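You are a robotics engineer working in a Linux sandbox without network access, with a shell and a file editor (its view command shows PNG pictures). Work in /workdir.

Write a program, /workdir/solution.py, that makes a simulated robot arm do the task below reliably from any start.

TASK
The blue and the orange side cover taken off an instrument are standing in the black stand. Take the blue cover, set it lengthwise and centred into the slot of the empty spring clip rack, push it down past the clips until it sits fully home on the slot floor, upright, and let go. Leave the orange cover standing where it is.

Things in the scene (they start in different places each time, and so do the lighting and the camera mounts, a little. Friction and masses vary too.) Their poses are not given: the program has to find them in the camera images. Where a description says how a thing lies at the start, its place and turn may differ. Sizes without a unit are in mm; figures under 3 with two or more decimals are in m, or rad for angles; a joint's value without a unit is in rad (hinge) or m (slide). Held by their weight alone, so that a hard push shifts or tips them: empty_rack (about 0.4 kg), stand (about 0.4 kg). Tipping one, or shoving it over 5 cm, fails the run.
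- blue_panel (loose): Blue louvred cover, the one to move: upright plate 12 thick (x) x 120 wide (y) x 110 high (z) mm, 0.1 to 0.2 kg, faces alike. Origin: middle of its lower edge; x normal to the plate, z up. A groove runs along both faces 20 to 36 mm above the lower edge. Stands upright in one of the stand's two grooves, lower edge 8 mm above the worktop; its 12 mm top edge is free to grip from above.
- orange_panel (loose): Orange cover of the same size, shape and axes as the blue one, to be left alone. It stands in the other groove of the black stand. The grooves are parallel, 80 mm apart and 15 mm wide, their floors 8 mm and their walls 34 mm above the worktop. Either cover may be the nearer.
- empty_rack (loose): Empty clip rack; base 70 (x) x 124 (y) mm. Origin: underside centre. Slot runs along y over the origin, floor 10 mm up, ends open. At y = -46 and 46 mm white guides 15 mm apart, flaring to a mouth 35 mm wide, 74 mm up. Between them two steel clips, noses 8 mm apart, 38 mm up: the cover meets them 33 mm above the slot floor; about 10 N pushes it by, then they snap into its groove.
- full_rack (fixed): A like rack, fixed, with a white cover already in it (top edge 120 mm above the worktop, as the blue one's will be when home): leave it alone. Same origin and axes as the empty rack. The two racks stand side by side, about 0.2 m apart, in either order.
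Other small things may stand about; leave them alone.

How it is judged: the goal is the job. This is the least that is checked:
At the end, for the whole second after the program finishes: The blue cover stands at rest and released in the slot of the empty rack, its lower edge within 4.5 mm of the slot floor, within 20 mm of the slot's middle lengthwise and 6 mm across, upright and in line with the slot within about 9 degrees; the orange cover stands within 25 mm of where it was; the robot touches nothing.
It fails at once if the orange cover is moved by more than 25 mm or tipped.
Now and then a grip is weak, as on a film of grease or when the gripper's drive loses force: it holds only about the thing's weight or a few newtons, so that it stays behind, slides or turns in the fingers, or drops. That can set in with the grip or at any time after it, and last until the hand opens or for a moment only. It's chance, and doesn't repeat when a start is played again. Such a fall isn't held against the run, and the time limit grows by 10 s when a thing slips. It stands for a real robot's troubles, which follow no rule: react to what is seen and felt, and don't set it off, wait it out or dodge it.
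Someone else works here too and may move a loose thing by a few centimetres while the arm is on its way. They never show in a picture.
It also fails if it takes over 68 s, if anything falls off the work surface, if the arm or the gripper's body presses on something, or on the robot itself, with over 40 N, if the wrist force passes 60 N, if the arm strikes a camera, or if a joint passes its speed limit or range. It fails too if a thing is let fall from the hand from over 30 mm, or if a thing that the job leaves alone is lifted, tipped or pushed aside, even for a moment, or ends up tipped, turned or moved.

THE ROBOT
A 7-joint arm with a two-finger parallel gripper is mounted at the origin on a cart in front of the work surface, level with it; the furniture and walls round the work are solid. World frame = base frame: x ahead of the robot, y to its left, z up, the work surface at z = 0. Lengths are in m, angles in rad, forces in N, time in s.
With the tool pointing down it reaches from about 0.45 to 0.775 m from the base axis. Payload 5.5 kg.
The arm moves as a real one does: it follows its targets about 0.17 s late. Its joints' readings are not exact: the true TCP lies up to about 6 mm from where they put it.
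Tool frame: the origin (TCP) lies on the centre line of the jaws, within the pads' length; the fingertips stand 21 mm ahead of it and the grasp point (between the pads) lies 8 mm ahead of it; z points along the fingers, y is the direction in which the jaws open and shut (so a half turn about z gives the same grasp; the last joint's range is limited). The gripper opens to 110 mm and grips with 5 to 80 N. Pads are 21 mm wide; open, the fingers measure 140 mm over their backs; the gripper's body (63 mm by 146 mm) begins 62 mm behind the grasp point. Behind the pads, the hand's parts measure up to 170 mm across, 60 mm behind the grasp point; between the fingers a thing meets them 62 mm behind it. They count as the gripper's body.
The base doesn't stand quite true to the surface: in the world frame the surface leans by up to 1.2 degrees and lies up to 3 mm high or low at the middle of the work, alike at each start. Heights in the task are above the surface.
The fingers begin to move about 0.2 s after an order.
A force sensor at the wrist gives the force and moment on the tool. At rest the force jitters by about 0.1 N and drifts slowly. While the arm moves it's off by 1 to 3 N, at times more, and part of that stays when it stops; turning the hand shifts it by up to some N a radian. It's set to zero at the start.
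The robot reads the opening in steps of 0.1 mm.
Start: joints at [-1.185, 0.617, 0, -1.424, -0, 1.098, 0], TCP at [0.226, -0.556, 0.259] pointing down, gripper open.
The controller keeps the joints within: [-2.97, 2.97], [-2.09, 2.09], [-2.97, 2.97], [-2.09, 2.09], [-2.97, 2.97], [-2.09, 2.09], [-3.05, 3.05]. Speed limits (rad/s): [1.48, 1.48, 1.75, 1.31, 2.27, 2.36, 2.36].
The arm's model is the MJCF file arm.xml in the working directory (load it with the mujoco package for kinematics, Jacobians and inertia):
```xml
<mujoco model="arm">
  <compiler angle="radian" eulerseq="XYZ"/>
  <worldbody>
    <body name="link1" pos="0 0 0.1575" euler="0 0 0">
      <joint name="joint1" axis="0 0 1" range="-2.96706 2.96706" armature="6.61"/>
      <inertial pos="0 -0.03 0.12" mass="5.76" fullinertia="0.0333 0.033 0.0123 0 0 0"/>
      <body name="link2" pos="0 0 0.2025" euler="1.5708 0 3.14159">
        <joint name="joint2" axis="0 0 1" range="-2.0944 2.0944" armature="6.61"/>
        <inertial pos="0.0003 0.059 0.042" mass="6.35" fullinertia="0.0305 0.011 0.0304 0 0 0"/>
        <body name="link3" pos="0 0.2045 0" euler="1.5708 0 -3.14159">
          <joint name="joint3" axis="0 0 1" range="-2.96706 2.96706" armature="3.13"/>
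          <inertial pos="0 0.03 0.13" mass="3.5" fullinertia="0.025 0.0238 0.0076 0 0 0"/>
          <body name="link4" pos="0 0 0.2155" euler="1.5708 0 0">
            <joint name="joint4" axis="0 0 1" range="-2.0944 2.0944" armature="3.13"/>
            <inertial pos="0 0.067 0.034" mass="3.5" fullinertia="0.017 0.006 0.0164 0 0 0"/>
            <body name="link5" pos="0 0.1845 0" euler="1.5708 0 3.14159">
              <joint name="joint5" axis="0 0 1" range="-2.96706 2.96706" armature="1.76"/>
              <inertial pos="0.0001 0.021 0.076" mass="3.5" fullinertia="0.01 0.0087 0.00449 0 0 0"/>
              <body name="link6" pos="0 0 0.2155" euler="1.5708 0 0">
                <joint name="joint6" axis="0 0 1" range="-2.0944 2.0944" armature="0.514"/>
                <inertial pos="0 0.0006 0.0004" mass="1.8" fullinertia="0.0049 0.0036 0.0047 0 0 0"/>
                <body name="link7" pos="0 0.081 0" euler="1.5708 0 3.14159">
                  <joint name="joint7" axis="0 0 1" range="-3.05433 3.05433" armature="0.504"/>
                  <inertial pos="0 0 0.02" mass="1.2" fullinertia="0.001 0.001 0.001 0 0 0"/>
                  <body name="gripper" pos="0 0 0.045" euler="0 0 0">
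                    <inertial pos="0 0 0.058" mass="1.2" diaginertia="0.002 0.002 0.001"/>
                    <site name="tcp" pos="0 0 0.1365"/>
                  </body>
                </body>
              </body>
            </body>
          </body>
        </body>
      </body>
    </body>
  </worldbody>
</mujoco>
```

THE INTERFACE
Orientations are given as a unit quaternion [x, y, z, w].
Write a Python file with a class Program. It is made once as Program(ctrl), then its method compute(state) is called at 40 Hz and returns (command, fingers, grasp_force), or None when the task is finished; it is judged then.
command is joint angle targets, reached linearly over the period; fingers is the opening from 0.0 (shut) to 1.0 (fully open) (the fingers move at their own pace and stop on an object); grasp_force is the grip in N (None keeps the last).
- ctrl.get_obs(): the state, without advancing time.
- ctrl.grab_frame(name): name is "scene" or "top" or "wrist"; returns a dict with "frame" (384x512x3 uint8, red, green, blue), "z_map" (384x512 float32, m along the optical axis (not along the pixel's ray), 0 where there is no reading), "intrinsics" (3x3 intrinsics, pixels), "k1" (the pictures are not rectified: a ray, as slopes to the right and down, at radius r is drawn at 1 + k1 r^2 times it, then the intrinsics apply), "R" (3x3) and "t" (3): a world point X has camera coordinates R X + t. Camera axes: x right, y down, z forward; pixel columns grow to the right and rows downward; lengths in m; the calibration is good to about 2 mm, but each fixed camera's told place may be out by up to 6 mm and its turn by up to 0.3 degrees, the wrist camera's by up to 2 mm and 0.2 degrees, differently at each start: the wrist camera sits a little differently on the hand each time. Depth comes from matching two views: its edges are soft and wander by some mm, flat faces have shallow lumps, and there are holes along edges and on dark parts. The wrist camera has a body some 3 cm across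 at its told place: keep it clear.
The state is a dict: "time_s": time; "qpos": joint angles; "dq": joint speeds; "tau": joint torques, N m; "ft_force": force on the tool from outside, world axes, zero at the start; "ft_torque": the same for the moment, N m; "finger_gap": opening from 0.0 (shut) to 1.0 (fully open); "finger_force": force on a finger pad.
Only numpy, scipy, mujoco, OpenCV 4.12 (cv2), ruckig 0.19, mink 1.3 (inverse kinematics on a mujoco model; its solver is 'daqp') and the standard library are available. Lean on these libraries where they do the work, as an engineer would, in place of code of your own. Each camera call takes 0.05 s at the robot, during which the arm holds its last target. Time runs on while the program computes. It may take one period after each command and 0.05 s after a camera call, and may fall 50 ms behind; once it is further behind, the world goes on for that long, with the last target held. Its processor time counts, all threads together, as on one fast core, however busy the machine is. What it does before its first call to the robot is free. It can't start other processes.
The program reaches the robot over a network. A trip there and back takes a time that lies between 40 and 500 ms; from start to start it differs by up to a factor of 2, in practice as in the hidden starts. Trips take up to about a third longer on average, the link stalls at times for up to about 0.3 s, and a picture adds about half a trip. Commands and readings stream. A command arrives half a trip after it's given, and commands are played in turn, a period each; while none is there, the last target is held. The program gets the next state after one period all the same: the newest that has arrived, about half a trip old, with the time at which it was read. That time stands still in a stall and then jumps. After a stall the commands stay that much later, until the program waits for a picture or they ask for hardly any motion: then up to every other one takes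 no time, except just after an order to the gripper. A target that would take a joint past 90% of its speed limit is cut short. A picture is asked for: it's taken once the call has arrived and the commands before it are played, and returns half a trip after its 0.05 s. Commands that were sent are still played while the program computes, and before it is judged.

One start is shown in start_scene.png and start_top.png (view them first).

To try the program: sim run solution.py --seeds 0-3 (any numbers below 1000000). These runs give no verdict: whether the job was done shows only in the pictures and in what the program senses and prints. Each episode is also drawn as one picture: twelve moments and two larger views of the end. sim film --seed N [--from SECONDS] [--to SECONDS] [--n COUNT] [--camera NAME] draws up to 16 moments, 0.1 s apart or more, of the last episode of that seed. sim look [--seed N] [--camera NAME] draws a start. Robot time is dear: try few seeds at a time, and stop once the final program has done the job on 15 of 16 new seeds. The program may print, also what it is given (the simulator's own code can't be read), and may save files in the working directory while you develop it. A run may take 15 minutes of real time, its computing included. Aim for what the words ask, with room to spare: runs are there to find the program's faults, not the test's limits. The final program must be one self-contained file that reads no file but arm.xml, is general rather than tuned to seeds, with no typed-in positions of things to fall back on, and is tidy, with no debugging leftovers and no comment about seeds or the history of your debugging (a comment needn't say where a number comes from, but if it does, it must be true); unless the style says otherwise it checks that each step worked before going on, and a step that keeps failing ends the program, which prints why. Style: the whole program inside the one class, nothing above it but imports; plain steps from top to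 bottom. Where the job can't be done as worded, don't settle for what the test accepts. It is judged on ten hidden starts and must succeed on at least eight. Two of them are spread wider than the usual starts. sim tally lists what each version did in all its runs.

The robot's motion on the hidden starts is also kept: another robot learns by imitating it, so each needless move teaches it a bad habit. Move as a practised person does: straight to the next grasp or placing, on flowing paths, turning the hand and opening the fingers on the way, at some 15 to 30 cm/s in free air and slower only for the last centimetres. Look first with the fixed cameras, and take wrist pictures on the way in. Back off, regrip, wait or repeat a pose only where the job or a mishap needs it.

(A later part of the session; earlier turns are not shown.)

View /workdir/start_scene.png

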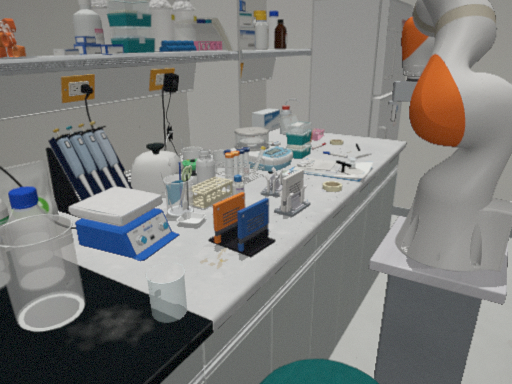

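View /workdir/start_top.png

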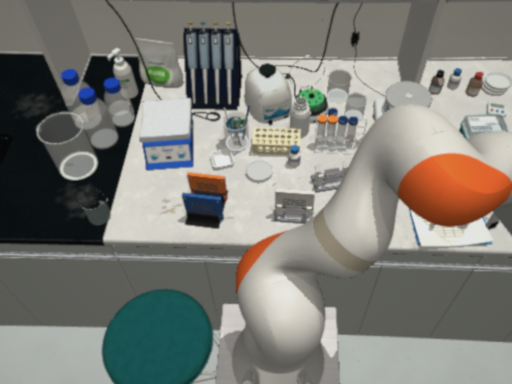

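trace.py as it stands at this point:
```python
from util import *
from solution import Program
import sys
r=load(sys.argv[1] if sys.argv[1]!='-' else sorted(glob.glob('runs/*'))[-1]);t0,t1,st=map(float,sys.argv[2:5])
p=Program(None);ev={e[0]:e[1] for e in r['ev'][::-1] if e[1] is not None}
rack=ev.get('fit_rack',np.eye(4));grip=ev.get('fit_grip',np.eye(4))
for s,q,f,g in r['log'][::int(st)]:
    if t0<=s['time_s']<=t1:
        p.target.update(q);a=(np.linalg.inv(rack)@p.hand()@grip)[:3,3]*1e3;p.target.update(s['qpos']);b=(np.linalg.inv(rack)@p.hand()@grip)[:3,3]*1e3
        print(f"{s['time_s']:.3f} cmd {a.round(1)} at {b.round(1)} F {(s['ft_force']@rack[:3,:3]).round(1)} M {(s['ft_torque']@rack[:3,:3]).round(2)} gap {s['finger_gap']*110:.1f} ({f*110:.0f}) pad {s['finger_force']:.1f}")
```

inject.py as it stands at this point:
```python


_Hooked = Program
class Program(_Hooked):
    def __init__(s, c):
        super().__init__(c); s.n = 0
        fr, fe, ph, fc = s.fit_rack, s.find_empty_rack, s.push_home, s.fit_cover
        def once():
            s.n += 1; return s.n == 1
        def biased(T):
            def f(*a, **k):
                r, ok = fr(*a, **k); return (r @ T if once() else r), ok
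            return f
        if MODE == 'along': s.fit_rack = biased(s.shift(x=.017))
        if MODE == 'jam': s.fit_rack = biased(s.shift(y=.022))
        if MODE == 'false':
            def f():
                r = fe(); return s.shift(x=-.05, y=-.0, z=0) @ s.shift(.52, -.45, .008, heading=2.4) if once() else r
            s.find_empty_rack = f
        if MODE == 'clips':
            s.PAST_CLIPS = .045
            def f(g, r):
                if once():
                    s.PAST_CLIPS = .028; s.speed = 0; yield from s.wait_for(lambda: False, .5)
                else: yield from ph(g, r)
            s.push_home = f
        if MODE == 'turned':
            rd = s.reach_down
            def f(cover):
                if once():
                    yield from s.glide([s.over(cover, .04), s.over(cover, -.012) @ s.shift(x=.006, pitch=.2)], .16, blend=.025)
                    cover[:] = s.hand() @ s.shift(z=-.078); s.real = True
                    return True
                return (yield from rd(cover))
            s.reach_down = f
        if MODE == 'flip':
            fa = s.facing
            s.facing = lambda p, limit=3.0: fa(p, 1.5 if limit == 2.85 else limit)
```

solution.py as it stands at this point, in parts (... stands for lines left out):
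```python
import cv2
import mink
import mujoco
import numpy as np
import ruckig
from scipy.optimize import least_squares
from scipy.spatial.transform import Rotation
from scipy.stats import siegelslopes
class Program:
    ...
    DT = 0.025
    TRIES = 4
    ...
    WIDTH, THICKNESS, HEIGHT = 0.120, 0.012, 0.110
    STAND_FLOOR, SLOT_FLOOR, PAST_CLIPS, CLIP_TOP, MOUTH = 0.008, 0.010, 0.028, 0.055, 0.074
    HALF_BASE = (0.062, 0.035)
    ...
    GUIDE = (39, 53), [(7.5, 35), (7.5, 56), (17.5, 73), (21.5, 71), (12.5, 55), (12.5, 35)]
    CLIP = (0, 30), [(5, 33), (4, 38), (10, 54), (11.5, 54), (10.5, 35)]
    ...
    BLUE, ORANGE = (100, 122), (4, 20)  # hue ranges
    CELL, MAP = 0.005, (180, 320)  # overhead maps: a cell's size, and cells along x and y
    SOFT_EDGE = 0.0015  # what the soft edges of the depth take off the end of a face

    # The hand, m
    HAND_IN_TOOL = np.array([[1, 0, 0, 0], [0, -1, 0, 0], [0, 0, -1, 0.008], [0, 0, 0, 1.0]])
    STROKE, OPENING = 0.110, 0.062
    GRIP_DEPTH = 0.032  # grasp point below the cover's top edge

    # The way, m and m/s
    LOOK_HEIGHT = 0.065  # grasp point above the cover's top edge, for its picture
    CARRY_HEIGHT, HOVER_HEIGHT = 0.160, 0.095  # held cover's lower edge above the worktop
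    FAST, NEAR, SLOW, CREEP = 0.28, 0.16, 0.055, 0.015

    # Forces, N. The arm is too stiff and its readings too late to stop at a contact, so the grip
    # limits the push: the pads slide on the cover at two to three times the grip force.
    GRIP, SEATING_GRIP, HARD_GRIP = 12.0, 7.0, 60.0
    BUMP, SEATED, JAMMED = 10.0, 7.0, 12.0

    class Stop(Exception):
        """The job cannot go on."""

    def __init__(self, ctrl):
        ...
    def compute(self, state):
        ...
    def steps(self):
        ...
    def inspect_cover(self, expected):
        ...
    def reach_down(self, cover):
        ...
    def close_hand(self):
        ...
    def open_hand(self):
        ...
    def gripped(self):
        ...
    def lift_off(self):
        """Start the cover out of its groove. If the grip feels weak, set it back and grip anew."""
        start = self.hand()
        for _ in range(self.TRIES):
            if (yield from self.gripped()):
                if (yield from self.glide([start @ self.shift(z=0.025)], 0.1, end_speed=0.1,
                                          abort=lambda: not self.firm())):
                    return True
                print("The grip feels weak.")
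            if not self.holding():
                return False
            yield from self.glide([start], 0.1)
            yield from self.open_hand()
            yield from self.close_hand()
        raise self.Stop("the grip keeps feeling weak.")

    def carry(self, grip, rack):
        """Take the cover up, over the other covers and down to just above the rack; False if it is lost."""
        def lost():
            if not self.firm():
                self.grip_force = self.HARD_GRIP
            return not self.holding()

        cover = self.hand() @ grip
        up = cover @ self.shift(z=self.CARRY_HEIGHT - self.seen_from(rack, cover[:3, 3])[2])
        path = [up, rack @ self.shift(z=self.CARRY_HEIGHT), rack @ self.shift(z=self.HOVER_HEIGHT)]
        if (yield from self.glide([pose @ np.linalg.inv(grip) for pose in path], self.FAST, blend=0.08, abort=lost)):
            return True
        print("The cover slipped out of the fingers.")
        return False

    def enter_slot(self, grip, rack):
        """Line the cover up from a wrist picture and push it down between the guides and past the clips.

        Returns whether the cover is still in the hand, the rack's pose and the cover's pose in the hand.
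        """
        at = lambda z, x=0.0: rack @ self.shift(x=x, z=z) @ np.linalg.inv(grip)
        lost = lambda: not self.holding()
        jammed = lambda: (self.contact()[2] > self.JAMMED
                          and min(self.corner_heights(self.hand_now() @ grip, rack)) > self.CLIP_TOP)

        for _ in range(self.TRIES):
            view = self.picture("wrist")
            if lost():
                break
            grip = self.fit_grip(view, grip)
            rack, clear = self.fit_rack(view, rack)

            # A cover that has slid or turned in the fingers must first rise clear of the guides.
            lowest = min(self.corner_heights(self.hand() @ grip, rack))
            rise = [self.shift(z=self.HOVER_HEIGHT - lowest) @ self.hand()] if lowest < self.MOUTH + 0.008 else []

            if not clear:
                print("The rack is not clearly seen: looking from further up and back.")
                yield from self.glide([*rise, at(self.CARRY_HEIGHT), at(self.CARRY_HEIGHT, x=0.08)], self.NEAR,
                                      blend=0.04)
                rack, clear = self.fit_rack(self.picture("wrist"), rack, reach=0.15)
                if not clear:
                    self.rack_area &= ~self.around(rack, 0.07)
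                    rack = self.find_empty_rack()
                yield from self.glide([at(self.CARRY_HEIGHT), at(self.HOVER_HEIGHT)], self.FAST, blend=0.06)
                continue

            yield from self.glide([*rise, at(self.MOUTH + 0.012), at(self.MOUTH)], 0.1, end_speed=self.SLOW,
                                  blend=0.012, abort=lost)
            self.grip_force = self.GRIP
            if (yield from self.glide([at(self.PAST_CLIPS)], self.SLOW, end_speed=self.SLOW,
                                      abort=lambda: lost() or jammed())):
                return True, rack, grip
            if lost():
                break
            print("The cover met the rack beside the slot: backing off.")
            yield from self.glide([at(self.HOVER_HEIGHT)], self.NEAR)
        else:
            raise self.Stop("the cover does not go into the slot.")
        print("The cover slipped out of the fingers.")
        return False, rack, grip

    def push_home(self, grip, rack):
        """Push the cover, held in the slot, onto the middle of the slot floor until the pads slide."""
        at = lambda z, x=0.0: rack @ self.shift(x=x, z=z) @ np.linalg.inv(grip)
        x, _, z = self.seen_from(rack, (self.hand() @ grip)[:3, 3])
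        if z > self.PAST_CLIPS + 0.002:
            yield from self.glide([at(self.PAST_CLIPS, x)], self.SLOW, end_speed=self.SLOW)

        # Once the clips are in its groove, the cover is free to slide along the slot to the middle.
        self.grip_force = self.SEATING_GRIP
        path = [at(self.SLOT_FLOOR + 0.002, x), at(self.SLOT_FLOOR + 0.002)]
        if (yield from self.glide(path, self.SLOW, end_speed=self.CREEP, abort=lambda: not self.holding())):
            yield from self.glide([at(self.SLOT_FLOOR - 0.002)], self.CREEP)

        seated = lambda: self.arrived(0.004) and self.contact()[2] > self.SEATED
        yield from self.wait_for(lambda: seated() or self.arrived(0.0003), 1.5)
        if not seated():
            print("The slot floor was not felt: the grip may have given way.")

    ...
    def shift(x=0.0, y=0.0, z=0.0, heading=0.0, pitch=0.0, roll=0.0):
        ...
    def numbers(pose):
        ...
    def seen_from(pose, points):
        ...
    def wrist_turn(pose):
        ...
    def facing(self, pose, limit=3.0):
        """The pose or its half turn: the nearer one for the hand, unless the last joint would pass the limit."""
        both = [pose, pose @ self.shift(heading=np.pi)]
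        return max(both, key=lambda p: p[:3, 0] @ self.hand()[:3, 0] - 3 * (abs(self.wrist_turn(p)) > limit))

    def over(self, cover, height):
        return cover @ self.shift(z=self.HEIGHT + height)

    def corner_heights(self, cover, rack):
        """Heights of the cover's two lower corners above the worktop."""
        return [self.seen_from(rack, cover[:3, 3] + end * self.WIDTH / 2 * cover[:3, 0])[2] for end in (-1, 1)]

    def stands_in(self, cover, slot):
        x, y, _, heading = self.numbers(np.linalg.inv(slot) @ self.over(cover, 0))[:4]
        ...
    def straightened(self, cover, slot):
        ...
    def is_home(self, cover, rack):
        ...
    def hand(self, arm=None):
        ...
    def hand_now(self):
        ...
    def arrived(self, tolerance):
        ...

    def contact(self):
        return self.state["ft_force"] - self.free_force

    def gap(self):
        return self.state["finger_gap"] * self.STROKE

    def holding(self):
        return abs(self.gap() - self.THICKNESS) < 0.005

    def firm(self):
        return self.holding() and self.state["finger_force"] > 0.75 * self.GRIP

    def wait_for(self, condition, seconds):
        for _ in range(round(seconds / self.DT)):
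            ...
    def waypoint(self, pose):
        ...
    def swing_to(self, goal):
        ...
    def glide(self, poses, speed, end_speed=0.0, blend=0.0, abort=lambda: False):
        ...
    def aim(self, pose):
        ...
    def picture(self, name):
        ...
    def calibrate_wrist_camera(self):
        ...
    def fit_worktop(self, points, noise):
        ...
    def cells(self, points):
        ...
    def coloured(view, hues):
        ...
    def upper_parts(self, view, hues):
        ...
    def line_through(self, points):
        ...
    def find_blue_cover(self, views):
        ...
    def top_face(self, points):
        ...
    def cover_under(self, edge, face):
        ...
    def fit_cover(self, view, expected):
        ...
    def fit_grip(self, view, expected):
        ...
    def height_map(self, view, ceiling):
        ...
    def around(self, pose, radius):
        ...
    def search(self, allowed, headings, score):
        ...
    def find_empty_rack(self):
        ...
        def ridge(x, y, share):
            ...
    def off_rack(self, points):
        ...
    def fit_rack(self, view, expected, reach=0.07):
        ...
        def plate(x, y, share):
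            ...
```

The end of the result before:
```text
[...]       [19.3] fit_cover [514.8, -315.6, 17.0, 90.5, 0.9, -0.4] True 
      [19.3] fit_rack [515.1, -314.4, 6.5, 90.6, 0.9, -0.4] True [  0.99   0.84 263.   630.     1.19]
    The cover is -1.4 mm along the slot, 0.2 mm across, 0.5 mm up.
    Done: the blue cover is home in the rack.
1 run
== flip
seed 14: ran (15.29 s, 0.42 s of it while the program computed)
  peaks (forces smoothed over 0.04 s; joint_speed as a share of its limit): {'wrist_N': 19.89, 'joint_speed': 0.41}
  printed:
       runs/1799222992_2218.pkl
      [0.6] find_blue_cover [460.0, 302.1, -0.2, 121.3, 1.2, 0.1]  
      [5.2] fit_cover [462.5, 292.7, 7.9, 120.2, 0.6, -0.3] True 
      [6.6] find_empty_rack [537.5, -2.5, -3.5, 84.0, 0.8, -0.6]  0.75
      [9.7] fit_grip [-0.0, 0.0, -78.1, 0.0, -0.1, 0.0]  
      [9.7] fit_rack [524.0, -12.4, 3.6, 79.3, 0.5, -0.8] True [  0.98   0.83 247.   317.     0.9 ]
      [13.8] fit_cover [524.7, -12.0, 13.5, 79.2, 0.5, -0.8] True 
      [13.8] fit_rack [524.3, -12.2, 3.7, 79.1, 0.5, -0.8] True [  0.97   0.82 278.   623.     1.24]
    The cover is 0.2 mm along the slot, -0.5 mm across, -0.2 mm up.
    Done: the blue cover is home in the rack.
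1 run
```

```bash
cd /workdir; python trace.py runs/1799222856_2115.pkl 15.3 18.4 3; echo; python trace.py runs/1799222921_2165.pkl 14.8 18.2 3; echo; python trace.py runs/1799222892_2142.pkl 11.3 16 4
```

```text
15.333 cmd [16.5 -0.3  9.8] at [16.5 -0.5 47.4] F [-0.1  0.6 -0.2] M [ 0.02 -0.03 -0.  ] gap 62.0 (0) pad 0.0
15.417 cmd [16.5 -0.3  9.8] at [16.5 -0.5 34.9] F [ 1.  -0.4  0.7] M [ 0.02 -0.03  0.  ] gap 62.0 (0) pad 0.0
15.483 cmd [16.5 -0.3  9.8] at [16.5 -0.4 25.9] F [ 0.3 -0.  -0.9] M [ 0.01 -0.02 -0.01] gap 62.0 (0) pad 0.0
15.558 cmd [16.5 -0.3  9.8] at [16.5 -0.3 18.4] F [ 0.3 -0.5 -1.7] M [ 0.02 -0.02 -0.  ] gap 62.0 (0) pad 0.0
15.625 cmd [16.5 -0.3  9.8] at [16.5 -0.2 14.2] F [-0.2  0.1 -1. ] M [ 0.02 -0.02 -0.  ] gap 62.0 (0) pad 0.0
15.683 cmd [16.5 -0.3  9.8] at [16.5 -0.2 12.2] F [-0.2  0.4 -0.2] M [ 0.02 -0.03  0.01] gap 62.0 (0) pad 0.0
15.742 cmd [16.5 -0.3  9.8] at [16.5 -0.3 11.1] F [-0.1  0.1 -0.1] M [ 0.02 -0.02  0.  ] gap 62.0 (0) pad 0.0
15.858 cmd [16.5 -0.3  9.8] at [16.5 -0.3 10.2] F [ 0.  -0.  -0.3] M [ 0.01 -0.03 -0.  ] gap 47.8 (0) pad 0.0
15.933 cmd [16.5 -0.3  9.8] at [16.5 -0.3 10. ] F [ 0.1  0.1 -0.2] M [ 0.02 -0.02 -0.01] gap 20.1 (0) pad 0.0
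16.000 cmd [16.5 -0.3  9.9] at [16.5 -0.4  9.9] F [-0.   0.4  1.5] M [ 0.11 -0.05 -0.01] gap 11.9 (0) pad 12.0
16.033 cmd [16.5 -0.3 11.4] at [16.5 -0.4  9.9] F [-0.   0.6  1.7] M [ 0.13 -0.04 -0.  ] gap 11.9 (0) pad 12.0
16.158 cmd [13.4 -0.3 11.8] at [16.5 -0.4  9.9] F [-0.   0.7  2.1] M [ 0.17 -0.04  0.  ] gap 11.9 (0) pad 12.0
16.233 cmd [ 9.4 -0.3 11.8] at [16.5 -0.4  9.9] F [0.1 0.5 2.5] M [ 0.18 -0.04  0.  ] gap 11.9 (0) pad 12.0
16.308 cmd [ 5.3 -0.3 11.8] at [16.5 -0.4  9.9] F [0.  0.7 2. ] M [ 0.17 -0.04 -0.01] gap 12.0 (0) pad 7.0
16.375 cmd [ 1.7 -0.3 11.8] at [16.5 -0.3 10. ] F [-0.2  0.1 -2. ] M [ 0.04 -0.02 -0.01] gap 11.9 (0) pad 7.0
16.458 cmd [-0.2 -0.3 11.8] at [16.3 -0.3 10.6] F [ 0.8  0.4 -0.8] M [ 0.03 -0.07 -0.  ] gap 11.9 (0) pad 7.0
16.525 cmd [-0.6 -0.3 11.1] at [15.  -0.3 11.2] F [ 1.   0.5 -0.3] M [ 0.16 -0.13  0.01] gap 11.9 (0) pad 7.0
16.592 cmd [-0.6 -0.3 10. ] at [12.6 -0.3 11.5] F [ 0.6  0.5 -0.3] M [ 0.18 -0.09  0.  ] gap 11.9 (0) pad 7.0
16.667 cmd [-0.6 -0.3  8.8] at [ 9.3 -0.3 11.6] F [ 0.3  0.6 -0. ] M [ 0.2 -0.1  0. ] gap 11.9 (0) pad 7.0
16.758 cmd [-0.6 -0.3  7.9] at [ 5.1 -0.2 11.7] F [ 0.4  0.7 -0.2] M [ 0.21 -0.06  0.  ] gap 11.9 (0) pad 7.0
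16.833 cmd [-0.6 -0.3  7.8] at [ 2.3 -0.2 11.7] F [0.5 1.3 0.6] M [ 0.25 -0.08  0.01] gap 11.9 (0) pad 7.0
16.908 cmd [-0.6 -0.3  7.8] at [ 0.7 -0.3 11.4] F [0.1 0.9 0.9] M [ 0.26 -0.09  0.01] gap 11.9 (0) pad 7.0
16.983 cmd [-0.6 -0.3  7.8] at [-0.  -0.2 10.7] F [0.1 0.9 0.7] M [ 0.25 -0.06  0.01] gap 11.9 (0) pad 7.0
17.050 cmd [-0.6 -0.3  7.8] at [-0.3 -0.2 10. ] F [0.5 1.3 0.5] M [ 0.26 -0.06  0.01] gap 11.9 (0) pad 7.0
17.133 cmd [-0.6 -0.3  7.8] at [-0.5 -0.2  9. ] F [-0.2  1.   0.8] M [ 0.24 -0.03  0.  ] gap 11.9 (0) pad 7.0
17.200 cmd [-0.6 -0.3  7.8] at [-0.5 -0.2  8.4] F [0.1 1.1 0.8] M [ 0.22 -0.03 -0.  ] gap 11.9 (0) pad 7.0
17.283 cmd [-0.6 -0.3  7.8] at [-0.6 -0.2  8. ] F [0.  1.3 0.9] M [ 0.24 -0.04  0.  ] gap 11.9 (62) pad 7.0
17.358 cmd [-0.6 -0.3  7.8] at [-0.6 -0.2  7.9] F [0.  1.1 0.7] M [ 0.24 -0.04  0.  ] gap 11.9 (62) pad 7.0
17.433 cmd [-0.6 -0.3  7.8] at [-0.6 -0.2  7.8] F [-0.1  1.1  0.6] M [ 0.25 -0.04 -0.  ] gap 11.9 (62) pad 7.0
17.500 cmd [-0.6 -0.3  7.8] at [-0.6 -0.2  7.8] F [-0.1  1.1  0.6] M [ 0.26 -0.04 -0.  ] gap 11.9 (62) pad 7.0
17.575 cmd [-0.6 -0.3  7.8] at [-0.6 -0.2  7.8] F [0.1 1.  0.7] M [ 0.26 -0.04  0.  ] gap 11.9 (62) pad 12.0
17.633 cmd [-0.6 -0.3  7.8] at [-0.6 -0.2  7.8] F [-0.   1.1  0.9] M [ 0.26 -0.04  0.01] gap 11.9 (62) pad 12.0
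17.733 cmd [-0.6 -0.3  7.8] at [-0.6 -0.2  7.8] F [0.2 1.1 0.9] M [ 0.26 -0.03  0.01] gap 11.9 (62) pad 12.0
17.767 cmd [-0.6 -0.3  7.8] at [-0.6 -0.3  7.8] F [ 0.1 -0.1 -0.2] M [ 0.   -0.02  0.  ] gap 16.7 (62) pad 0.0
17.867 cmd [-0.6 -0.3  8.7] at [-0.6 -0.3  7.8] F [ 0.   0.1 -0.2] M [ 0.02 -0.03 -0.01] gap 49.3 (62) pad 0.0
17.967 cmd [-0.6 -0.3 12.3] at [-0.6 -0.3  7.8] F [-0.1  0.2 -0.1] M [ 0.02 -0.02 -0.  ] gap 60.5 (62) pad 0.0
18.033 cmd [-0.6 -0.3 19.8] at [-0.6 -0.3  7.8] F [-0.1  0.  -0.3] M [ 0.02 -0.02 -0.01] gap 61.7 (62) pad 0.0
18.100 cmd [-0.6 -0.3 31.3] at [-0.6 -0.3  7.8] F [-0.1  0.1 -0.2] M [ 0.01 -0.02 -0.01] gap 61.9 (62) pad 0.0
18.175 cmd [-0.6 -0.2 45.9] at [-0.6 -0.3  7.8] F [-0.1  0.2 -0.2] M [ 0.02 -0.02 -0.  ] gap 62.0 (62) pad 0.0
18.258 cmd [-0.6 -0.2 61.6] at [-0.6 -0.3  8.3] F [-0.1  0.2 -0.7] M [ 0.03 -0.02 -0.  ] gap 62.0 (62) pad 0.0
18.342 cmd [-0.6 -0.2 76.2] at [-0.6 -0.2 10.5] F [ 0.1  0.1 -1.1] M [ 0.01 -0.02 -0.01] gap 62.0 (62) pad 0.0

14.808 cmd [-0.3 -0.5 43.2] at [-0.3 -0.6 63.5] F [-0.2  0.2 -0.1] M [-0.   -0.03  0.01] gap 62.0 (0) pad 0.0
14.875 cmd [-0.3 -0.5 43.2] at [-0.3 -0.5 55.7] F [ 0.2  1.  -0.8] M [-0.   -0.02 -0.  ] gap 62.0 (0) pad 0.0
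14.925 cmd [-0.3 -0.5 43.2] at [-0.2 -0.4 51.2] F [ 0.   0.7 -0.7] M [ 0.01 -0.03  0.  ] gap 62.0 (0) pad 0.0
14.958 cmd [-0.3 -0.5 43.2] at [-0.2 -0.4 49.1] F [-0.4  0.5 -1.4] M [ 0.   -0.02  0.01] gap 62.0 (0) pad 0.0
15.108 cmd [-0.3 -0.5 43.2] at [-0.2 -0.4 44.4] F [ 0.   0.4 -0.2] M [-0.   -0.03  0.01] gap 62.0 (0) pad 0.0
15.167 cmd [-0.3 -0.5 43.2] at [-0.2 -0.4 43.8] F [ 0.3  0.5 -0.2] M [-0.01 -0.02 -0.  ] gap 60.4 (0) pad 0.0
15.258 cmd [-0.3 -0.5 43.2] at [-0.3 -0.4 43.4] F [ 0.2  0.5 -0.1] M [-0.01 -0.02  0.  ] gap 33.0 (0) pad 0.0
15.325 cmd [-0.3 -0.5 43.2] at [-0.3 -0.4 43.3] F [-0.   1.6 -0.5] M [ 0.33 -0.03  0.01] gap 11.9 (0) pad 11.9
15.400 cmd [-0.3 -0.5 42.3] at [-0.3 -0.4 43.3] F [0.  0.9 1.3] M [ 0.17 -0.03 -0.  ] gap 11.9 (0) pad 12.0
15.433 cmd [-0.3 -0.5 39.2] at [-0.3 -0.4 43.3] F [0.1 1.2 1.8] M [ 0.18 -0.03  0.  ] gap 11.9 (0) pad 12.0
15.508 cmd [-0.3 -0.5 35. ] at [-0.3 -0.4 43.2] F [0.2 2.1 0.4] M [ 0.38 -0.02  0.01] gap 11.9 (0) pad 12.0
15.600 cmd [-0.3 -0.5 30.8] at [-0.2 -0.4 43.2] F [-0.   1.4  0.7] M [ 0.25 -0.02  0.02] gap 11.9 (0) pad 9.8
15.700 cmd [-0.3 -0.4 26.6] at [-0.2 -0.4 43.2] F [-0.2  1.4  0.8] M [ 0.26 -0.02  0.02] gap 11.9 (0) pad 9.8
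15.783 cmd [-0.2 -0.4 22.4] at [-0.3 -0.4 42.9] F [0.  1.6 1.2] M [ 0.29 -0.02  0.02] gap 11.9 (0) pad 9.8
15.808 cmd [-0.2 -0.4 18.2] at [-0.3 -0.4 42.6] F [0.  1.7 1.1] M [ 0.3  -0.03  0.02] gap 11.9 (0) pad 9.8
15.883 cmd [-0.2 -0.4 14.4] at [-0.3 -0.4 40.8] F [-0.   1.8  1.2] M [ 0.32 -0.02  0.02] gap 11.9 (0) pad 9.8
15.992 cmd [-0.2 -0.4 12.3] at [-0.2 -0.4 37.1] F [0.3 1.5 1.3] M [ 0.29 -0.03  0.01] gap 11.9 (0) pad 9.8
16.083 cmd [-0.3 -0.4 11.3] at [-0.3 -0.4 33.3] F [0.5 1.1 4.2] M [ 0.25 -0.03 -0.  ] gap 11.9 (0) pad 7.0
16.158 cmd [-0.3 -0.4 10.2] at [-0.3 -0.5 29.7] F [-0.2  1.1  2.5] M [ 0.29 -0.03  0.02] gap 11.9 (0) pad 7.0
16.225 cmd [-0.3 -0.4  9.1] at [-0.3 -0.4 26.1] F [0.2 1.2 2.5] M [ 0.27 -0.02  0.01] gap 11.9 (0) pad 7.0
16.308 cmd [-0.3 -0.4  8.1] at [-0.3 -0.4 21.6] F [-0.1  1.4  1.9] M [ 0.26 -0.02  0.02] gap 11.9 (0) pad 7.0
16.383 cmd [-0.3 -0.4  8. ] at [-0.2 -0.4 17.7] F [0.2 0.9 1.6] M [ 0.24 -0.02  0.02] gap 11.9 (0) pad 7.0
16.450 cmd [-0.3 -0.4  8. ] at [-0.2 -0.3 15.1] F [0.4 1.  0.9] M [ 0.22 -0.01  0.01] gap 11.9 (0) pad 7.0
16.533 cmd [-0.3 -0.4  8. ] at [-0.3 -0.3 12.9] F [0.5 1.3 1.2] M [ 0.22 -0.03  0.02] gap 11.9 (0) pad 7.0
16.608 cmd [-0.3 -0.4  8. ] at [-0.3 -0.3 11.4] F [0.4 1.3 1.5] M [ 0.23 -0.03  0.02] gap 11.9 (0) pad 7.0
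16.675 cmd [-0.3 -0.4  8. ] at [-0.3 -0.3 10.2] F [0.  1.2 0.9] M [ 0.25 -0.03  0.02] gap 11.9 (0) pad 7.0
16.750 cmd [-0.3 -0.4  8. ] at [-0.3 -0.3  9.1] F [ 0.2  1.2 -1.2] M [ 0.22 -0.01  0.01] gap 11.9 (0) pad 7.0
16.808 cmd [-0.3 -0.4  8. ] at [-0.3 -0.3  8.6] F [-0.1  0.8 -2.8] M [ 0.13 -0.    0.  ] gap 11.9 (0) pad 7.0
16.867 cmd [-0.3 -0.4  8. ] at [-0.3 -0.3  8.3] F [ 0.1  0.6 -1.9] M [ 0.13 -0.01  0.01] gap 11.9 (62) pad 7.0
16.933 cmd [-0.3 -0.4  8. ] at [-0.3 -0.3  8.1] F [-0.   0.7 -2.1] M [ 0.13 -0.03  0.01] gap 11.9 (62) pad 7.0
17.025 cmd [-0.3 -0.4  8. ] at [-0.3 -0.3  8. ] F [-0.1  0.7 -2. ] M [ 0.14 -0.03  0.  ] gap 11.9 (62) pad 7.0
17.108 cmd [-0.3 -0.4  8. ] at [-0.3 -0.3  8. ] F [ 0.   0.8 -2. ] M [ 0.14 -0.03  0.  ] gap 11.9 (62) pad 7.0
17.200 cmd [-0.3 -0.4  8. ] at [-0.3 -0.3  8. ] F [ 0.1  1.  -1.9] M [ 0.14 -0.03  0.  ] gap 11.9 (62) pad 7.0
17.275 cmd [-0.3 -0.4  8. ] at [-0.3 -0.3  8. ] F [ 0.   0.9 -2. ] M [ 0.14 -0.02  0.01] gap 11.9 (62) pad 12.0
17.350 cmd [-0.3 -0.4  8. ] at [-0.3 -0.3  8. ] F [ 0.3  0.7 -1.9] M [ 0.13 -0.03  0.01] gap 11.9 (62) pad 12.0
17.433 cmd [-0.3 -0.4  8. ] at [-0.3 -0.4  8. ] F [-0.1  0.4  0.2] M [ 0.   -0.02 -0.  ] gap 16.7 (62) pad 0.0
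17.492 cmd [-0.3 -0.4  8.9] at [-0.3 -0.4  8. ] F [-0.2  0.5  0.4] M [ 0.   -0.01 -0.  ] gap 34.7 (62) pad 0.0
17.583 cmd [-0.3 -0.4 12.6] at [-0.3 -0.4  8. ] F [0.1 0.1 0.2] M [ 0.   -0.02  0.  ] gap 57.6 (62) pad 0.0
17.642 cmd [-0.3 -0.4 20.3] at [-0.3 -0.4  8. ] F [0.2 0.2 0.1] M [ 0.01 -0.03  0.01] gap 60.7 (62) pad 0.0
17.700 cmd [-0.3 -0.4 32. ] at [-0.3 -0.4  8. ] F [-0.   0.2  0.2] M [ 0.01 -0.02 -0.  ] gap 61.7 (62) pad 0.0
17.808 cmd [-0.3 -0.4 46.9] at [-0.3 -0.4  8. ] F [0.1 0.4 0.3] M [ 0.01 -0.03  0.  ] gap 61.9 (62) pad 0.0
17.883 cmd [-0.3 -0.3 62.9] at [-0.3 -0.4  8.2] F [-0.1  0.3  0.3] M [-0.   -0.03  0.  ] gap 62.0 (62) pad 0.0
17.933 cmd [-0.3 -0.3 77.8] at [-0.3 -0.4  8.5] F [-0.   0.1  0.1] M [-0.   -0.02  0.01] gap 62.0 (62) pad 0.0
17.983 cmd [-0.3 -0.3 89.6] at [-0.3 -0.4  9.2] F [ 0.   0.2 -0.1] M [-0.   -0.02  0.01] gap 62.0 (62) pad 0.0
18.092 cmd [-0.3 -0.3 97.3] at [-0.2 -0.3 14.4] F [-0.   0.6 -1.6] M [-0.02 -0.01  0.  ] gap 62.0 (62) pad 0.0
18.142 cmd [ -0.3  -0.3 101. ] at [-0.2 -0.3 19.1] F [-0.7 -0.  -1.8] M [ 0.01 -0.02  0.  ] gap 62.0 (62) pad 0.0

11.350 cmd [ 0.  22.  69.8] at [-7.1  3.4 89.3] F [-0.4 -1.1 -0.7] M [-0.07  0.   -0.  ] gap 11.9 (0) pad 12.0
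11.425 cmd [ 0.  22.  64.2] at [-5.7  7.1 88.5] F [-0.5  0.4 -0.9] M [-0.05 -0.02  0.  ] gap 11.9 (0) pad 12.0
11.533 cmd [ 0.  22.  58.7] at [-3.  14.3 85.5] F [ 0.2  0.7 -1. ] M [ 0.04 -0.04 -0.01] gap 11.9 (0) pad 12.0
11.617 cmd [ 0.  22.  53.1] at [-1.4 18.4 81.2] F [ 0.5  0.6 -1.1] M [ 0.06 -0.04  0.01] gap 11.9 (0) pad 12.0
11.683 cmd [ 0.  22.  47.5] at [-0.7 20.3 77.9] F [ 0.2  0.2 -1.7] M [ 0.04 -0.05 -0.  ] gap 11.9 (0) pad 12.0
11.842 cmd [ 0.  22.  41.9] at [-0.2 21.7 70.8] F [-0.6  0.3  1.4] M [0.02 0.02 0.  ] gap 11.9 (0) pad 12.0
11.933 cmd [ 0.  22.  42.8] at [-0.4 21.5 66.5] F [ 0.6  2.2 23.7] M [ 0.49 -0.12 -0.04] gap 11.9 (0) pad 12.0
12.042 cmd [ 0.  22.  48.6] at [-0.5 21.6 60.7] F [ 0.4  2.  23.6] M [ 0.44 -0.05 -0.04] gap 11.9 (0) pad 12.0
12.142 cmd [ 0. 22. 61.] at [-0.5 21.6 55.2] F [ 0.   1.5 24.1] M [ 0.42 -0.03 -0.04] gap 11.9 (0) pad 12.0
12.217 cmd [ 0.  22.  75.9] at [-0.5 21.6 51. ] F [-0.1  2.  23.5] M [ 0.42 -0.03 -0.04] gap 11.9 (0) pad 12.0
12.333 cmd [ 0.  22.  88.3] at [-0.5 21.6 45.7] F [-0.8  1.1 22.2] M [ 0.26  0.02 -0.04] gap 11.9 (0) pad 12.0
12.442 cmd [ 0.  22.  94.1] at [-0.2 21.8 45.6] F [ 0.3 -0.1 -3. ] M [ 0.01 -0.04  0.  ] gap 11.9 (0) pad 12.0
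12.533 cmd [ 0. 22. 95.] at [ 0.2 22.1 50.7] F [-0.8  1.2 -2. ] M [ 0.01 -0.03 -0.  ] gap 11.9 (0) pad 12.0
13.275 cmd [ 0.  21.5 94.3] at [ 0.  22.  94.9] F [ 0.1  0.  -0.9] M [ 0.   -0.02  0.  ] gap 11.9 (0) pad 12.0
13.358 cmd [ 0.1 18.6 89.6] at [ 0.  22.  94.9] F [ 0.3  0.  -1. ] M [-0.   -0.02 -0.  ] gap 11.9 (0) pad 12.0
13.483 cmd [ 0.2 13.5 81.4] at [ 0. 22. 95.] F [-0.1 -0.1 -1.4] M [-0.01 -0.02 -0.  ] gap 11.9 (0) pad 12.0
13.575 cmd [ 0.3  8.1 72.9] at [ 0. 22. 95.] F [ 0.1  0.1 -1.2] M [ 0.01 -0.03 -0.  ] gap 11.9 (0) pad 12.0
13.675 cmd [ 0.4  3.3 64.1] at [-0.  21.7 94.5] F [ 0.1  0.3 -0.9] M [ 0.01 -0.02  0.  ] gap 11.9 (0) pad 12.0
13.758 cmd [ 0.4  0.8 55. ] at [-0.  20.5 92.6] F [0.1 0.8 0.1] M [ 0.03 -0.01  0.  ] gap 11.9 (0) pad 12.0
13.808 cmd [ 0.4  0.3 48.6] at [-0.  19.2 90.5] F [ 0.3  1.1 -0. ] M [ 0.03 -0.03 -0.  ] gap 11.9 (0) pad 12.0
13.933 cmd [ 0.4  0.4 43. ] at [ 0.1 14.2 82.7] F [ 0.4  0.5 -0.3] M [ 0.01 -0.02  0.  ] gap 11.9 (0) pad 12.0
14.075 cmd [ 0.4  0.4 37.5] at [ 0.2  7.4 71.4] F [ 0.2  0.2 -0.3] M [-0.01 -0.03 -0.  ] gap 11.9 (0) pad 12.0
14.175 cmd [ 0.4  0.4 31.9] at [ 0.3  3.6 62.6] F [-0.2 -0.1 -1.6] M [-0.03 -0.03  0.  ] gap 11.9 (0) pad 12.0
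14.275 cmd [ 0.4  0.4 26.3] at [ 0.4  1.5 54.9] F [ 0.1 -0.3 -1.9] M [-0.02 -0.03  0.01] gap 11.9 (0) pad 12.0
14.367 cmd [ 0.4  0.4 20.7] at [ 0.5  0.8 49.2] F [-0.4  0.1 -1.8] M [-0.01 -0.03  0.  ] gap 11.9 (0) pad 12.0
14.475 cmd [ 0.4  0.4 15.2] at [ 0.4  0.5 43.2] F [ 0.1  0.1 -0.8] M [-0.01 -0.03  0.01] gap 11.9 (0) pad 12.0
14.567 cmd [0.5 0.4 9.6] at [ 0.4  0.4 38. ] F [-0.6 -0.2 -0.9] M [-0.   -0.04  0.01] gap 11.9 (0) pad 12.0
14.675 cmd [0.5 0.4 4. ] at [ 0.4  0.4 32. ] F [ 0.2  0.5 -0.4] M [ 0.   -0.03  0.  ] gap 11.9 (0) pad 12.0
14.783 cmd [ 0.5  0.4 -1.6] at [ 0.4  0.4 26. ] F [ 0.3 -0.3 -1.2] M [-0.   -0.03 -0.01] gap 11.9 (0) pad 12.0
14.867 cmd [ 0.5  0.4 -7.2] at [ 0.4  0.4 21.3] F [ 1.2  0.1 -1. ] M [ 0.   -0.04 -0.  ] gap 11.9 (0) pad 12.0
14.942 cmd [  0.5   0.4 -11.9] at [ 0.4  0.3 17.1] F [-0.1 -1.9  1.3] M [-0.31 -0.05 -0.04] gap 11.9 (0) pad 12.0
15.083 cmd [  0.5   0.4 -13.7] at [0.4 0.3 9.3] F [-0.2  0.3  1.8] M [ 0.02 -0.03 -0.04] gap 11.9 (0) pad 7.0
15.108 cmd [  0.5   0.4 -15.2] at [0.4 0.3 7.9] F [-0.1 -0.2  1.6] M [-0.01 -0.03 -0.03] gap 11.9 (0) pad 7.0
15.283 cmd [  0.5   0.4 -16.7] at [ 0.4  0.3 -1.8] F [-0.3  0.2  1. ] M [-0.01 -0.02 -0.04] gap 11.9 (0) pad 7.0
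15.325 cmd [  0.5   0.4 -17.4] at [ 0.4  0.3 -3.7] F [0.  0.  0.9] M [-0.02 -0.04 -0.04] gap 11.9 (0) pad 7.0
15.408 cmd [  0.5   0.4 -17.4] at [ 0.4  0.3 -7.3] F [0.1 0.  0.7] M [-0.03 -0.02 -0.04] gap 11.9 (0) pad 7.0
```

```bash
cd /workdir; python - <<'E'
s=open('solution.py').read()
def rep(a,b):
    global s
    assert s.count(a)==1,(a,s.count(a));s=s.replace(a,b)
rep("GRIP, SEATING_GRIP, HARD_GRIP = 12.0, 7.0, 60.0","GRIP, SEATING_GRIP = 12.0, 7.0")
rep('''        def lost():
            if not self.firm():
                self.grip_force = self.HARD_GRIP
            return not self.holding()

        cover = self.hand() @ grip
        up = cover @ self.shift(z=self.CARRY_HEIGHT - self.seen_from(rack, cover[:3, 3])[2])
        path = [up, rack @ self.shift(z=self.CARRY_HEIGHT), rack @ self.shift(z=self.HOVER_HEIGHT)]
        if (yield from self.glide([pose @ np.linalg.inv(grip) for pose in path], self.FAST, blend=0.08, abort=lost)):
''','''        up = self.shift(z=self.CARRY_HEIGHT - min(self.corner_heights(self.hand() @ grip, rack))) @ self.hand()
        path = [up, self.placing(grip, rack, self.CARRY_HEIGHT), self.placing(grip, rack, self.HOVER_HEIGHT)]
        if (yield from self.glide(path, self.FAST, blend=0.08, abort=self.lost)):
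''')
rep("[start @ self.shift(z=0.025)]","[self.shift(z=0.025) @ start]")
rep('''        lost = lambda: not self.holding()
''','')
s=s.replace("at = lambda z, x=0.0: rack @ self.shift(x=x, z=z) @ np.linalg.inv(grip)","at = lambda z, x=0.0: self.placing(grip, rack, z, x)")
s=s.replace("if lost():","if self.lost():").replace("abort=lost","abort=self.lost").replace("lambda: lost() or","lambda: self.lost() or").replace("abort=lambda: not self.holding()","abort=self.lost").replace("if not self.holding():","if self.lost():")
rep('''    def holding(self):
        return abs(self.gap() - self.THICKNESS) < 0.005
''','''    def lost(self):
        return abs(self.gap() - self.THICKNESS) > 0.005
''')
rep("return self.holding() and","return not self.lost() and")
rep('''            self.grip_force = self.GRIP
            if (yield''','''            if (yield''')
rep('''    def corner_heights(''','''    def placing(self, grip, rack, z, x=0.0):
        """The hand's pose that holds the cover in line with the slot, its lower edge at height z."""
        return rack @ self.shift(x=x, z=z) @ np.linalg.inv(grip)

    def corner_heights(''')
rep('''        # Once the clips are in its groove''','''        # A cover that has slid up between the fingers needs a new grip, or they would meet the clips.
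        if self.seen_from(rack, at(self.SLOT_FLOOR)[:3, 3])[2] - self.FINGERTIP < self.CLIP_TOP + 0.008:
            print("The cover sits too deep in the fingers to go home.")
            yield from self.glide([at(self.PAST_CLIPS - 0.004, x)], self.SLOW)
            yield from self.wait_for(lambda: self.arrived(0.001), 1.5)
            return

        # Once the clips are in its groove''')
rep('''    GRIP_DEPTH = 0.032''','''    FINGERTIP = 0.013  # beyond the grasp point
    GRIP_DEPTH = 0.032''')
open('solution.py','w').write(s)
E
sed -i 's/1.5 if limit/1.9 if limit/' inject.py
for ms in jam:11 turned:12 flip:10; do m=${ms%:*}; (cat solution.py hook.py; echo "MODE='$m'"; cat inject.py) > inj_$m.py; echo "== $m"; sim run inj_$m.py --seeds ${ms#*:} | tee -a inj.log | grep -v drawn; done
```

```text
== jam
seed 11: ran (23.7 s, 0.64 s of it while the program computed)
  peaks (forces smoothed over 0.04 s; joint_speed as a share of its limit): {'wrist_N': 23.67, 'joint_speed': 0.44}
  printed:
       runs/1799223060_2292.pkl
      [0.8] find_blue_cover [410.1, 183.9, 2.8, 67.4, 0.9, -0.3]  
      [5.5] fit_cover [421.4, 189.8, 8.7, 70.1, 0.0, -0.5] True 
      [6.9] find_empty_rack [412.5, -297.5, 1.7, 96.0, 0.9, -0.0]  0.75
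      [10.7] fit_grip [-0.4, 0.0, -78.8, 0.0, 0.1, 0.0]  
      [10.7] fit_rack [412.9, -289.1, 7.2, 97.2, 0.8, -0.3] True [  0.98   0.75 230.   137.     0.69]
    The cover met the rack beside the slot: backing off.
      [13.1] fit_grip [0.2, 0.0, -53.6, 0.0, -0.3, 0.0]  
      [13.1] fit_rack [412.3, -288.2, 7.1, 97.8, 0.8, -0.2] True [  1.     0.88 166.   478.     0.68]
    The cover sits too deep in the fingers to go home.
      [17.5] fit_cover [412.1, -286.9, 31.5, 97.7, 1.1, -0.2] True 
      [17.5] fit_rack [412.7, -288.6, 7.2, 97.4, 0.9, -0.2] True [  0.99   0.74 280.   638.     1.17]
    The cover is 1.8 mm along the slot, 0.3 mm across, 14.6 mm up.
    The blue cover is not home yet.
      [22.2] fit_cover [412.5, -289.4, 16.4, 97.2, 0.9, -0.2] True 
      [22.2] fit_rack [412.8, -288.8, 7.2, 97.1, 0.8, -0.2] True [  0.99   0.75 287.   652.     1.2 ]
    The cover is -0.6 mm along the slot, 0.3 mm across, -0.8 mm up.
    Done: the blue cover is home in the rack.
1 run
== turned
seed 12: ran (16.86 s, 0.4 s of it while the program computed)
  peaks (forces smoothed over 0.04 s; joint_speed as a share of its limit): {'wrist_N': 17.39, 'joint_speed': 0.44}
  printed:
       runs/1799223098_2315.pkl
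      [0.8] find_blue_cover [562.7, 170.3, 3.1, 83.7, 0.7, -0.7]  
      [5.5] fit_cover [564.5, 173.6, 10.6, 84.9, 0.4, -0.7] True 
      [6.9] find_empty_rack [447.5, -182.5, -0.1, 96.0, 0.8, -0.4]  0.7
      [10.4] fit_grip [13.8, 0.0, -97.1, 0.0, -11.5, 0.0]  
      [10.4] fit_rack [437.2, -187.4, 5.7, 87.8, 0.7, -0.7] True [  0.99   0.91 234.   367.     0.7 ]
      [15.3] fit_cover [437.5, -188.6, 15.8, 87.6, 0.7, -0.7] True 
      [15.3] fit_rack [437.3, -189.3, 5.8, 87.7, 0.7, -0.7] True [  0.98   0.84 251.   610.     1.23]
    The cover is 0.6 mm along the slot, -0.3 mm across, -0.0 mm up.
    Done: the blue cover is home in the rack.
1 run
== flip
seed 10: ran (16.14 s, 0.38 s of it while the program computed)
  peaks (forces smoothed over 0.04 s; joint_speed as a share of its limit): {'wrist_N': 15.78, 'joint_speed': 0.42}
  printed:
       runs/1799223124_2338.pkl
      [0.7] find_blue_cover [513.4, 112.0, 11.5, -128.1, -0.3, 0.5]  
      [5.4] fit_cover [524.2, 115.5, 8.6, -123.9, -0.1, 0.6] True 
      [6.9] find_empty_rack [637.5, -232.5, 7.4, -108.0, -0.4, 0.5]  0.74
      [10.2] fit_grip [-0.2, 0.0, -78.2, 0.0, -0.0, 0.0]  
      [10.2] fit_rack [628.5, -235.6, 5.9, -103.4, -0.7, 0.6] True [  0.98   0.88 182.   219.     0.59]
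      [14.7] fit_cover [627.6, -235.0, 15.8, -103.3, -0.6, 0.6] True 
      [14.7] fit_rack [628.1, -235.2, 5.8, -103.4, -0.7, 0.6] True [  1.     0.79 295.   615.     1.22]
    The cover is 0.1 mm along the slot, -0.4 mm across, 0.0 mm up.
    Done: the blue cover is home in the rack.
1 run
```

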